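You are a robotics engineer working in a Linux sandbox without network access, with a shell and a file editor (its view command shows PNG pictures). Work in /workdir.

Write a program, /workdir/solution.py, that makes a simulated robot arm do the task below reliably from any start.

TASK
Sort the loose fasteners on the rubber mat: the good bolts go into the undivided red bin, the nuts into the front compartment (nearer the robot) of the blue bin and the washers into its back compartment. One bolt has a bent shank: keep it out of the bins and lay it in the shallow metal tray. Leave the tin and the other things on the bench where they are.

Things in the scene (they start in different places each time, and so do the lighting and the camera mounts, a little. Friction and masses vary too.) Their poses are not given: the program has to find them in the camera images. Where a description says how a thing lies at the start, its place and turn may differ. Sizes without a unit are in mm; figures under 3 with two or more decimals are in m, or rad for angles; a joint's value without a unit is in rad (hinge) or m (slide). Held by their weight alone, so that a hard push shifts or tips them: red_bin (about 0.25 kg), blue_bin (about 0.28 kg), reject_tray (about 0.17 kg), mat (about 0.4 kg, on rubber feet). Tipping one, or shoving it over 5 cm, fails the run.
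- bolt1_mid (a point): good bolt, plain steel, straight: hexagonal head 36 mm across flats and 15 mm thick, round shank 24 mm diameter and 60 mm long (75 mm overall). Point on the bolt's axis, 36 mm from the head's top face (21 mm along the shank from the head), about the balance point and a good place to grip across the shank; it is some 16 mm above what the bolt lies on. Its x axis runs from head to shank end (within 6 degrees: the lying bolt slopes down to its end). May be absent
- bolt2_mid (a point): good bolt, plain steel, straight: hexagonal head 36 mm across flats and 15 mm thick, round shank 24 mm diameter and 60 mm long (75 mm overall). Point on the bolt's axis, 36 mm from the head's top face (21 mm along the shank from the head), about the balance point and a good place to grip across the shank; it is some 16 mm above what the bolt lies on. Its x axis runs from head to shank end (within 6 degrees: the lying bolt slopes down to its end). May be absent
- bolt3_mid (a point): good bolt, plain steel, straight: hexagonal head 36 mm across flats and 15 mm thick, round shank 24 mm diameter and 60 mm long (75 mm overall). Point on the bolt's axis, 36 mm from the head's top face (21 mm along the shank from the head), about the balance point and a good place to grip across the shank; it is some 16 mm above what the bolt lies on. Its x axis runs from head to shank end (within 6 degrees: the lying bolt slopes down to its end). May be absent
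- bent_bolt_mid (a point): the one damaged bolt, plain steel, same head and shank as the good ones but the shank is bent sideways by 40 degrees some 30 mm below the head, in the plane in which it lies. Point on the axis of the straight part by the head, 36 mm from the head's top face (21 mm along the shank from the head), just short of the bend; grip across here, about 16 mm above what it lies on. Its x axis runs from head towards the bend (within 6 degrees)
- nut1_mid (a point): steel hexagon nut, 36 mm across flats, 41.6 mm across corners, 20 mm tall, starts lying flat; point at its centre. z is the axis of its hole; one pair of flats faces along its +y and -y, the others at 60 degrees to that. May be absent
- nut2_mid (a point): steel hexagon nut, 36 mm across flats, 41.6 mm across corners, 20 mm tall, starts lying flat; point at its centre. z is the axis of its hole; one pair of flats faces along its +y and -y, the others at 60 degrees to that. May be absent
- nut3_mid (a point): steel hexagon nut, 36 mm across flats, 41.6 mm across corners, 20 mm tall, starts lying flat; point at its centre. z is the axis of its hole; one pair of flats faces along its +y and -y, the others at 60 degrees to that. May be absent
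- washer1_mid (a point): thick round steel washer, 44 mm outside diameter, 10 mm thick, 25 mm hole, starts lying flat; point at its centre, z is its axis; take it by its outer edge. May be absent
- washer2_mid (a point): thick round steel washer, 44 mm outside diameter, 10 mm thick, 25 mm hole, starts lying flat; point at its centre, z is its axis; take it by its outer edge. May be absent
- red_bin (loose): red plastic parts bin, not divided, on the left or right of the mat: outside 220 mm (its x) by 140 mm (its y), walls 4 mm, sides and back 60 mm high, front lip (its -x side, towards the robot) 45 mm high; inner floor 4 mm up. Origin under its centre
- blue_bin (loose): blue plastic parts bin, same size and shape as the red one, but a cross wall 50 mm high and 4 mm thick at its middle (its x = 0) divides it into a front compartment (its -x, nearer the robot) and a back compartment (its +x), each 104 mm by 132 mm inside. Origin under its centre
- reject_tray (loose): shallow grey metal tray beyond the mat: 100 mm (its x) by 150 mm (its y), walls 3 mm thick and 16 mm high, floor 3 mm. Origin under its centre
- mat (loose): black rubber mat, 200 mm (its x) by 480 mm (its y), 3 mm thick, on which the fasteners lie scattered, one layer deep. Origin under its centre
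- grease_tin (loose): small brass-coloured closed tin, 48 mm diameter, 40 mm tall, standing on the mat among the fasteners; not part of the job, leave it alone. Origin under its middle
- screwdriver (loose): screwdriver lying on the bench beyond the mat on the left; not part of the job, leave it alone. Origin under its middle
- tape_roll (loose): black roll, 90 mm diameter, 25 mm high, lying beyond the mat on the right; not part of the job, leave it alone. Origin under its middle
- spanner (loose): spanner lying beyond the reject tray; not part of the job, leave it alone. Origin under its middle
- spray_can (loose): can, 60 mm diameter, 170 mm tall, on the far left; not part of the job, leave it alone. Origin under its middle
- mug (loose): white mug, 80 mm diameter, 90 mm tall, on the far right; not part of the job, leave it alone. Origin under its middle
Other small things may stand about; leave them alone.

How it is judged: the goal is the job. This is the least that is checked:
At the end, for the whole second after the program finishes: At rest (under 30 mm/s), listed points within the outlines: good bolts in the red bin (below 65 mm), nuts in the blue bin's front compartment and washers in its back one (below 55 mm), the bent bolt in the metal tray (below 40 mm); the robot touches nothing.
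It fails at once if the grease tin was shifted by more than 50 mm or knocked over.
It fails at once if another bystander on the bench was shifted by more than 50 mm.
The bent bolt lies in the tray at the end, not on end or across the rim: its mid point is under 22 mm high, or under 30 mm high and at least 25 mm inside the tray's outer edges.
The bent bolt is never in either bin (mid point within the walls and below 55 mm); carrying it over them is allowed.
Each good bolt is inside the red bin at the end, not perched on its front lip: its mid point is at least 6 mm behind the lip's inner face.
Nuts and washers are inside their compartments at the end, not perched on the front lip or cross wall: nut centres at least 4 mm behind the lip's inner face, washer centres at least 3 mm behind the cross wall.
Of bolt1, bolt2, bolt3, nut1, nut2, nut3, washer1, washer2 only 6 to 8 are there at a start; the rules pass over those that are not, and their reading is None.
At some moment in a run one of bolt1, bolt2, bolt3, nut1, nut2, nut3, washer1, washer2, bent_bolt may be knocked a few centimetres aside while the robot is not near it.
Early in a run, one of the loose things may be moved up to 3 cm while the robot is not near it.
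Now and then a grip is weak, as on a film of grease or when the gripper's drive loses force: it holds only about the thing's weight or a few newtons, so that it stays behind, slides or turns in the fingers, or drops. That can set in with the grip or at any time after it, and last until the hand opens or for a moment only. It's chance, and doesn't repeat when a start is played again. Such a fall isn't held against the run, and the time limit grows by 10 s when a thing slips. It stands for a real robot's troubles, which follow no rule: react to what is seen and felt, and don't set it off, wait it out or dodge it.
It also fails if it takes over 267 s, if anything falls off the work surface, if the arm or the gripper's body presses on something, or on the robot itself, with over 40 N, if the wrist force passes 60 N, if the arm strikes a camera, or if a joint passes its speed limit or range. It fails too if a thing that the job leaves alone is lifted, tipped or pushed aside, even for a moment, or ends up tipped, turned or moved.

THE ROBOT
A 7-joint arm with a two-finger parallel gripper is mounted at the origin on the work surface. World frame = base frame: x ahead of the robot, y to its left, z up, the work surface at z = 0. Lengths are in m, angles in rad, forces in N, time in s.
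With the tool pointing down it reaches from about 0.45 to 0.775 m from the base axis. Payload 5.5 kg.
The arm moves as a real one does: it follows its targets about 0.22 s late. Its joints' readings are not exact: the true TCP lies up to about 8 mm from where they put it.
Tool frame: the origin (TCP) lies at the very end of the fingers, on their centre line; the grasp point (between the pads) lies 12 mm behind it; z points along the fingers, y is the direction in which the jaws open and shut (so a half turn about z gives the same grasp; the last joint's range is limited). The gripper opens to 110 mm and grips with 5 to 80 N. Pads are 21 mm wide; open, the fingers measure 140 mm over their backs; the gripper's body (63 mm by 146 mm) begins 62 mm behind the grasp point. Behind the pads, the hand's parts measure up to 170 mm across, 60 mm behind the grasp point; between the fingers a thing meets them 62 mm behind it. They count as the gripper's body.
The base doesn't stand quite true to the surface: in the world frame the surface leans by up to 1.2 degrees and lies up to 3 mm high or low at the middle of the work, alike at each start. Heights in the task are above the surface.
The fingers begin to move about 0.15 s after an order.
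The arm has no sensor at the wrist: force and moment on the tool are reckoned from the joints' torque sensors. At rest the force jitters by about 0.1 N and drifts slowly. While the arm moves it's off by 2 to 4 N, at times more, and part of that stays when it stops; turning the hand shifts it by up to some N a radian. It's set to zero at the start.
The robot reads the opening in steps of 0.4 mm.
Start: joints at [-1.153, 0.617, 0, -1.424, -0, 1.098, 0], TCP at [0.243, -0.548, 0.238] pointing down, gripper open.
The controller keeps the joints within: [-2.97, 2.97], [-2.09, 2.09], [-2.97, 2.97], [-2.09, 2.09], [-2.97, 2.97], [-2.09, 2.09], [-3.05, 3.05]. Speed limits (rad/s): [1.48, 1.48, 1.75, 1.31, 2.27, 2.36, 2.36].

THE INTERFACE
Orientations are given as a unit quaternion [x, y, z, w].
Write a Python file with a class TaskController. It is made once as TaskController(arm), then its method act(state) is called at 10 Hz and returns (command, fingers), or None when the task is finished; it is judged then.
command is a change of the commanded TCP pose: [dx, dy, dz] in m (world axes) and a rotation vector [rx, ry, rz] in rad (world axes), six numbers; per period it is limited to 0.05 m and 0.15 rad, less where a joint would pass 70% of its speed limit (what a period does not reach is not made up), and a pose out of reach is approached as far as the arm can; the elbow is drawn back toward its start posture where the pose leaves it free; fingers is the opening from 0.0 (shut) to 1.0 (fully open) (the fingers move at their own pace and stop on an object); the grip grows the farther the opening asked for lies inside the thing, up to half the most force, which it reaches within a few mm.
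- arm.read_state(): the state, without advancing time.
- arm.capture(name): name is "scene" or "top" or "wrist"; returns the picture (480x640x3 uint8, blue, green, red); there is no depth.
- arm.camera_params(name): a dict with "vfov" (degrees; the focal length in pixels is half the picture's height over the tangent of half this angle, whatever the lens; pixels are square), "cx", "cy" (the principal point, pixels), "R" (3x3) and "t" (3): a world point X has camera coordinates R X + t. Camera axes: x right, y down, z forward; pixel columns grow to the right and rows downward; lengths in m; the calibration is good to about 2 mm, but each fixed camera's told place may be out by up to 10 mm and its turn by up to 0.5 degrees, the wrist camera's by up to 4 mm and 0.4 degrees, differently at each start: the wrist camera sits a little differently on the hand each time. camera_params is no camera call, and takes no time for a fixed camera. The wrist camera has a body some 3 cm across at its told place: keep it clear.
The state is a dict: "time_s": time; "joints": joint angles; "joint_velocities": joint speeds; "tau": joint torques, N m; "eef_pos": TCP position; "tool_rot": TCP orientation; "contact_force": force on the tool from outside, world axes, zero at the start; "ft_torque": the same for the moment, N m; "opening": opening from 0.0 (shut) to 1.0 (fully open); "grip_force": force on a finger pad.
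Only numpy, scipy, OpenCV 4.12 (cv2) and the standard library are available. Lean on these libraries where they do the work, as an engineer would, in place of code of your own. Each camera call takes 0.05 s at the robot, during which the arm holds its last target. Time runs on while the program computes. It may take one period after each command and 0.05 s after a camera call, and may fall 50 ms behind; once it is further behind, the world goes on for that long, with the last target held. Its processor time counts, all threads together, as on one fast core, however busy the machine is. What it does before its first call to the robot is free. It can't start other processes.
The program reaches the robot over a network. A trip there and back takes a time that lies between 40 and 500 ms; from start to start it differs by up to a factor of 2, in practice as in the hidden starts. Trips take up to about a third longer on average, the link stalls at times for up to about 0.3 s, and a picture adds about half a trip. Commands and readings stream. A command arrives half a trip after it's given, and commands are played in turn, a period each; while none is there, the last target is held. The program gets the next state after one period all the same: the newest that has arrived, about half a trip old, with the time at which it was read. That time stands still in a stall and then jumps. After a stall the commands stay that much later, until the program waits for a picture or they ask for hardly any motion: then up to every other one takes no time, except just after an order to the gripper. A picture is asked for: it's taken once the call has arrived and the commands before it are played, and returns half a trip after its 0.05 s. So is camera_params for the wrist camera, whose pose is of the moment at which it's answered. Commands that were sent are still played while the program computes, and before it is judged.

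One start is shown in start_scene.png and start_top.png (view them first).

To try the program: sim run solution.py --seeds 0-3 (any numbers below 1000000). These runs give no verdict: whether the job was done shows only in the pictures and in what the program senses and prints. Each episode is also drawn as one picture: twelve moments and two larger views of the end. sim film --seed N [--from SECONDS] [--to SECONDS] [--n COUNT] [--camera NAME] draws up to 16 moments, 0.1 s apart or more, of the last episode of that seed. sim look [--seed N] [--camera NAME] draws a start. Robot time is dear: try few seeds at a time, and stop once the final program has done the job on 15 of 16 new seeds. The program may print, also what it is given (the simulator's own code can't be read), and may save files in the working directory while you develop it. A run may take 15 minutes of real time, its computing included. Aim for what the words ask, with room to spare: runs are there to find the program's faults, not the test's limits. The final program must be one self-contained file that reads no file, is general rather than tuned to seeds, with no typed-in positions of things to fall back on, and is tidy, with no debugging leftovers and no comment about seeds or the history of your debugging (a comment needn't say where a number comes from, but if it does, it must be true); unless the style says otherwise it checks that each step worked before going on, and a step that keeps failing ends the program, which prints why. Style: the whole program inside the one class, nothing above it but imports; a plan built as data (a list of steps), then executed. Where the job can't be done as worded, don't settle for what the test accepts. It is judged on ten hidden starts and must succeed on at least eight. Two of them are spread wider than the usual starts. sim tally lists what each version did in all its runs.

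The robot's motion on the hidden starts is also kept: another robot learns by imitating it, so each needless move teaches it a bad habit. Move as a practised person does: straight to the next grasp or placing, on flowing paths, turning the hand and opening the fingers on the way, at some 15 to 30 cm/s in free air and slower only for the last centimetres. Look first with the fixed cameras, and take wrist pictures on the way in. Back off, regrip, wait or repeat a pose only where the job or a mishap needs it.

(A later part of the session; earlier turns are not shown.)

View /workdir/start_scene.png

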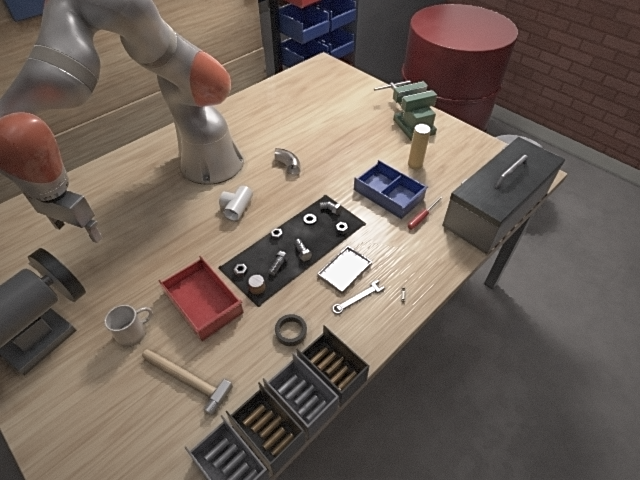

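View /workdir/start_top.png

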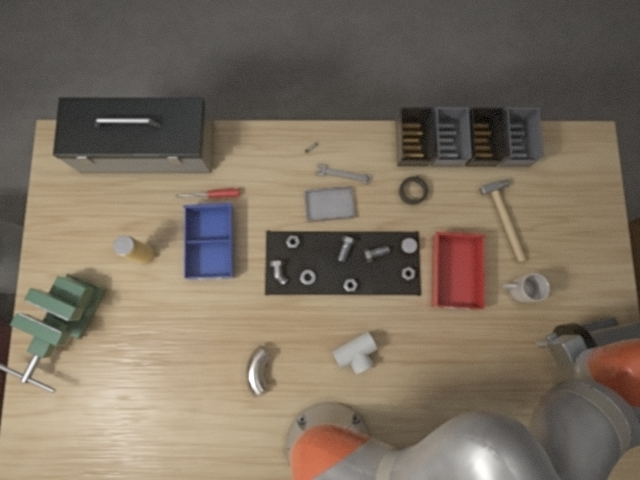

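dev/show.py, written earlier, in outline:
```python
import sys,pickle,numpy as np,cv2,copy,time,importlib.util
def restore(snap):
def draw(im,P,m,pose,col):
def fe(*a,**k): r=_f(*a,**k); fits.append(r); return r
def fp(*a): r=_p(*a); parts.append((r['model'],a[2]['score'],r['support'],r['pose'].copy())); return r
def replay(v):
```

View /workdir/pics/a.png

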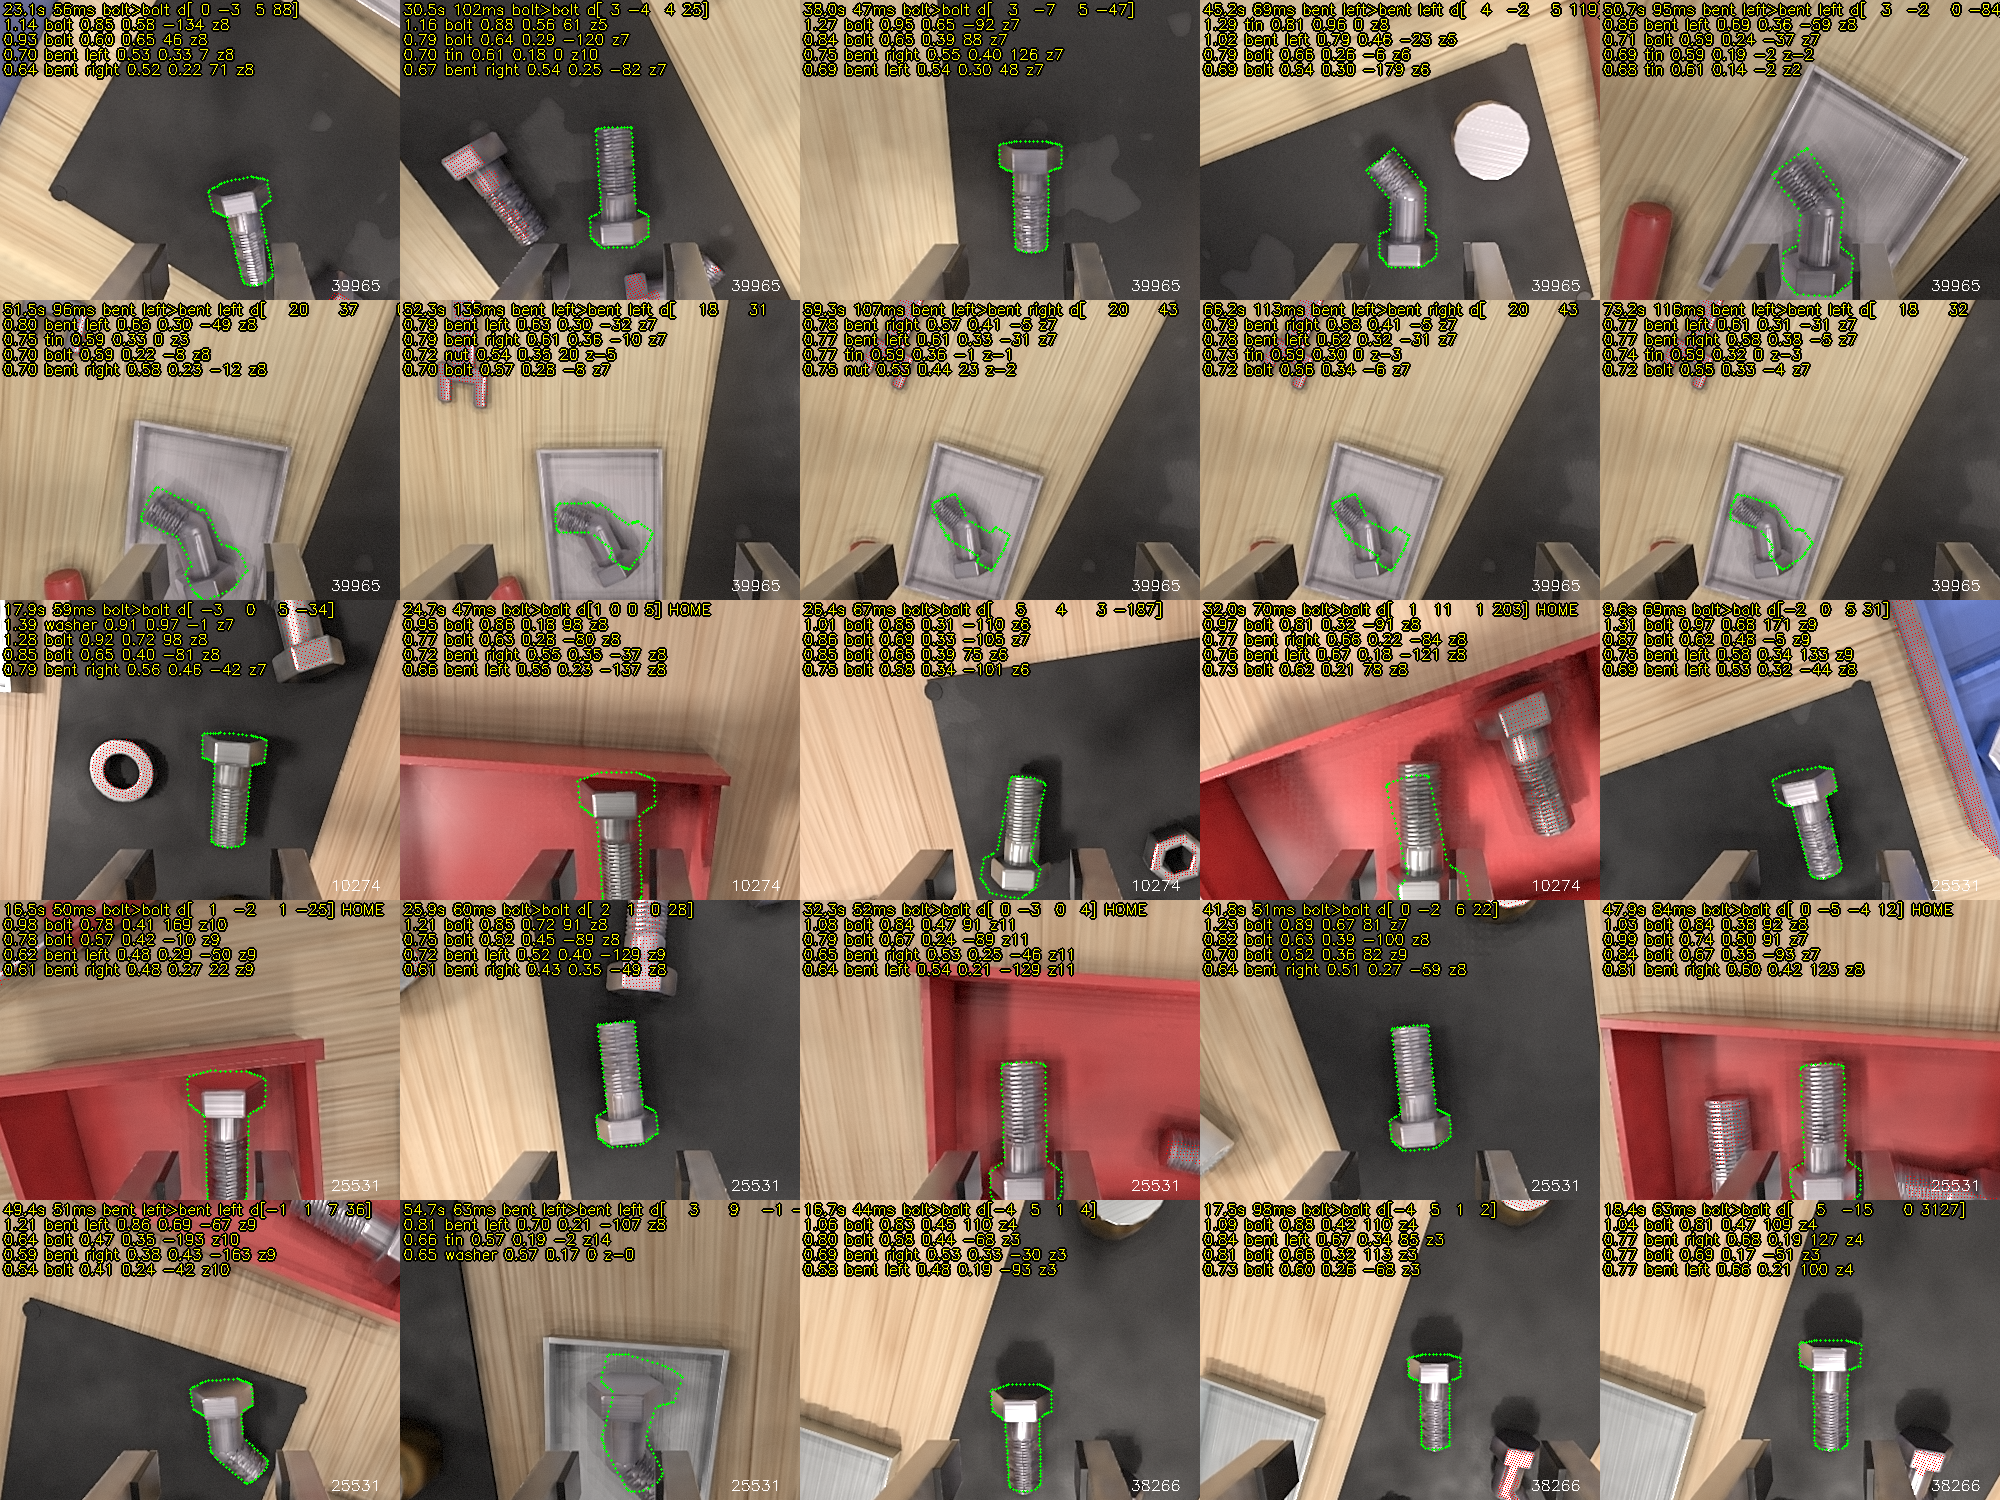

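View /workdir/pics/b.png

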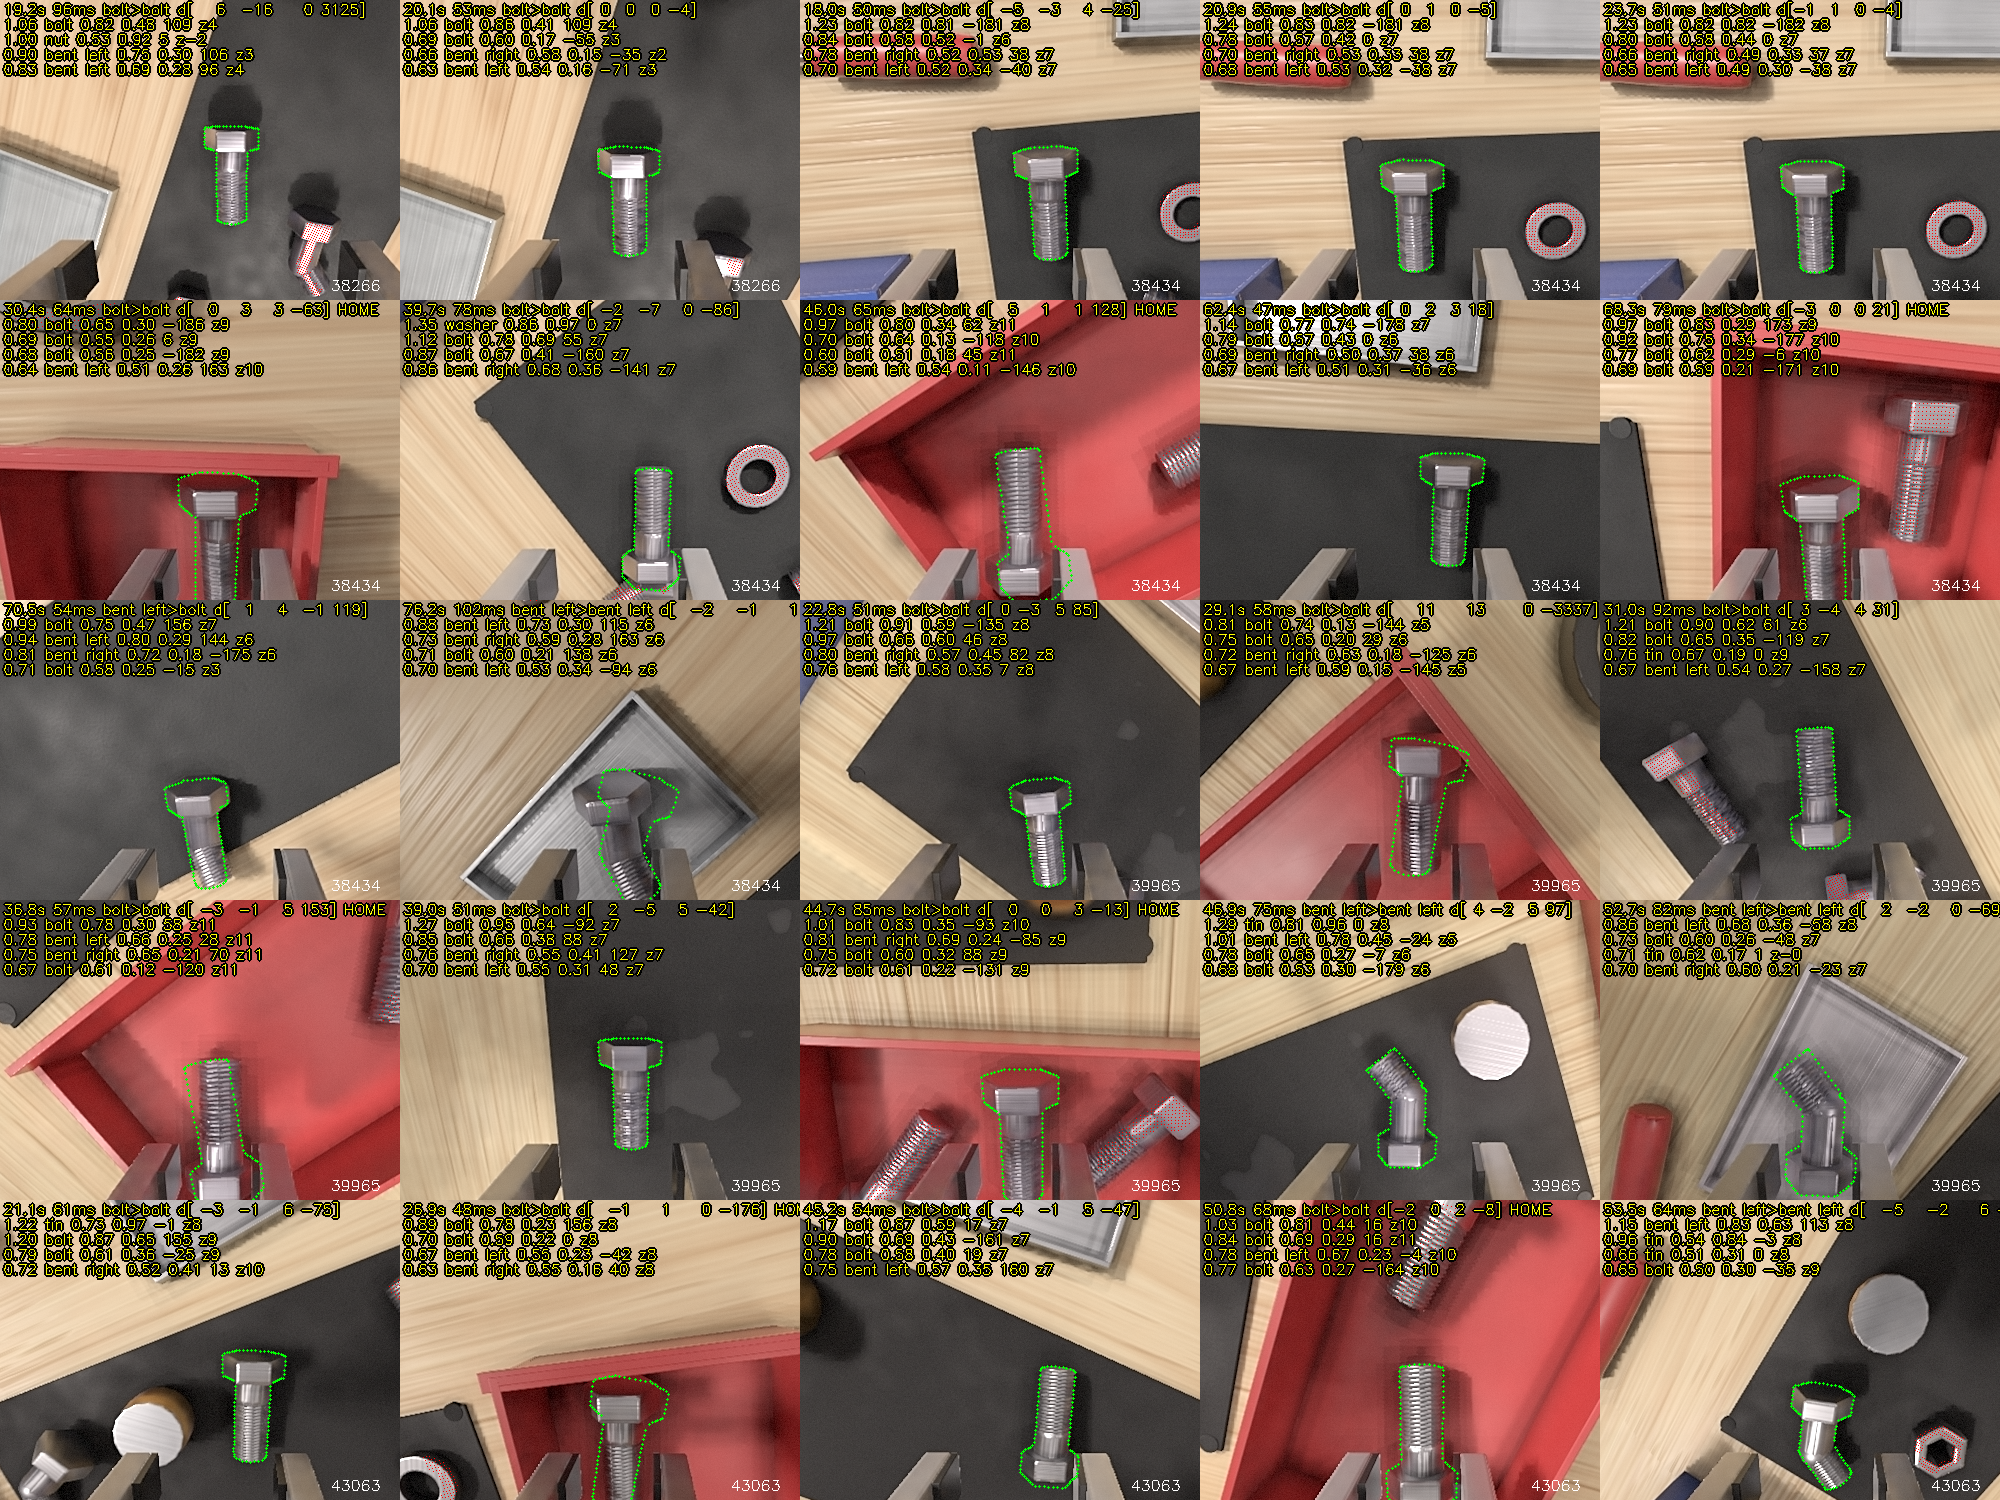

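```bash
cd /workdir; export OPENBLAS_NUM_THREADS=1; cat > dev/t3.py <<'E'
from show import *
A=[]
for f,ts in (('10274',(22.6,29.9)),('38434',(7.7,14.1)),('25531',(30.1,)),('39965',(27.0,)),('43063',(7.5,))):
    d=pickle.load(open(f'runs/r_{f}.pkl','rb'))
    for v in d['views']:
        if v['what']=='box' and min(abs(v['snap']['state']['time_s']-t) for t in ts)<.1:
            A.append(replay(v)[0]); A.append(cv2.cvtColor(np.uint8(255*c.likeness(v['view']['picture'],v['name']))[40:400,70:570],cv2.COLOR_GRAY2BGR))
sheet(A)
E
python3 dev/t3.py
```

View /workdir/pics/a.png

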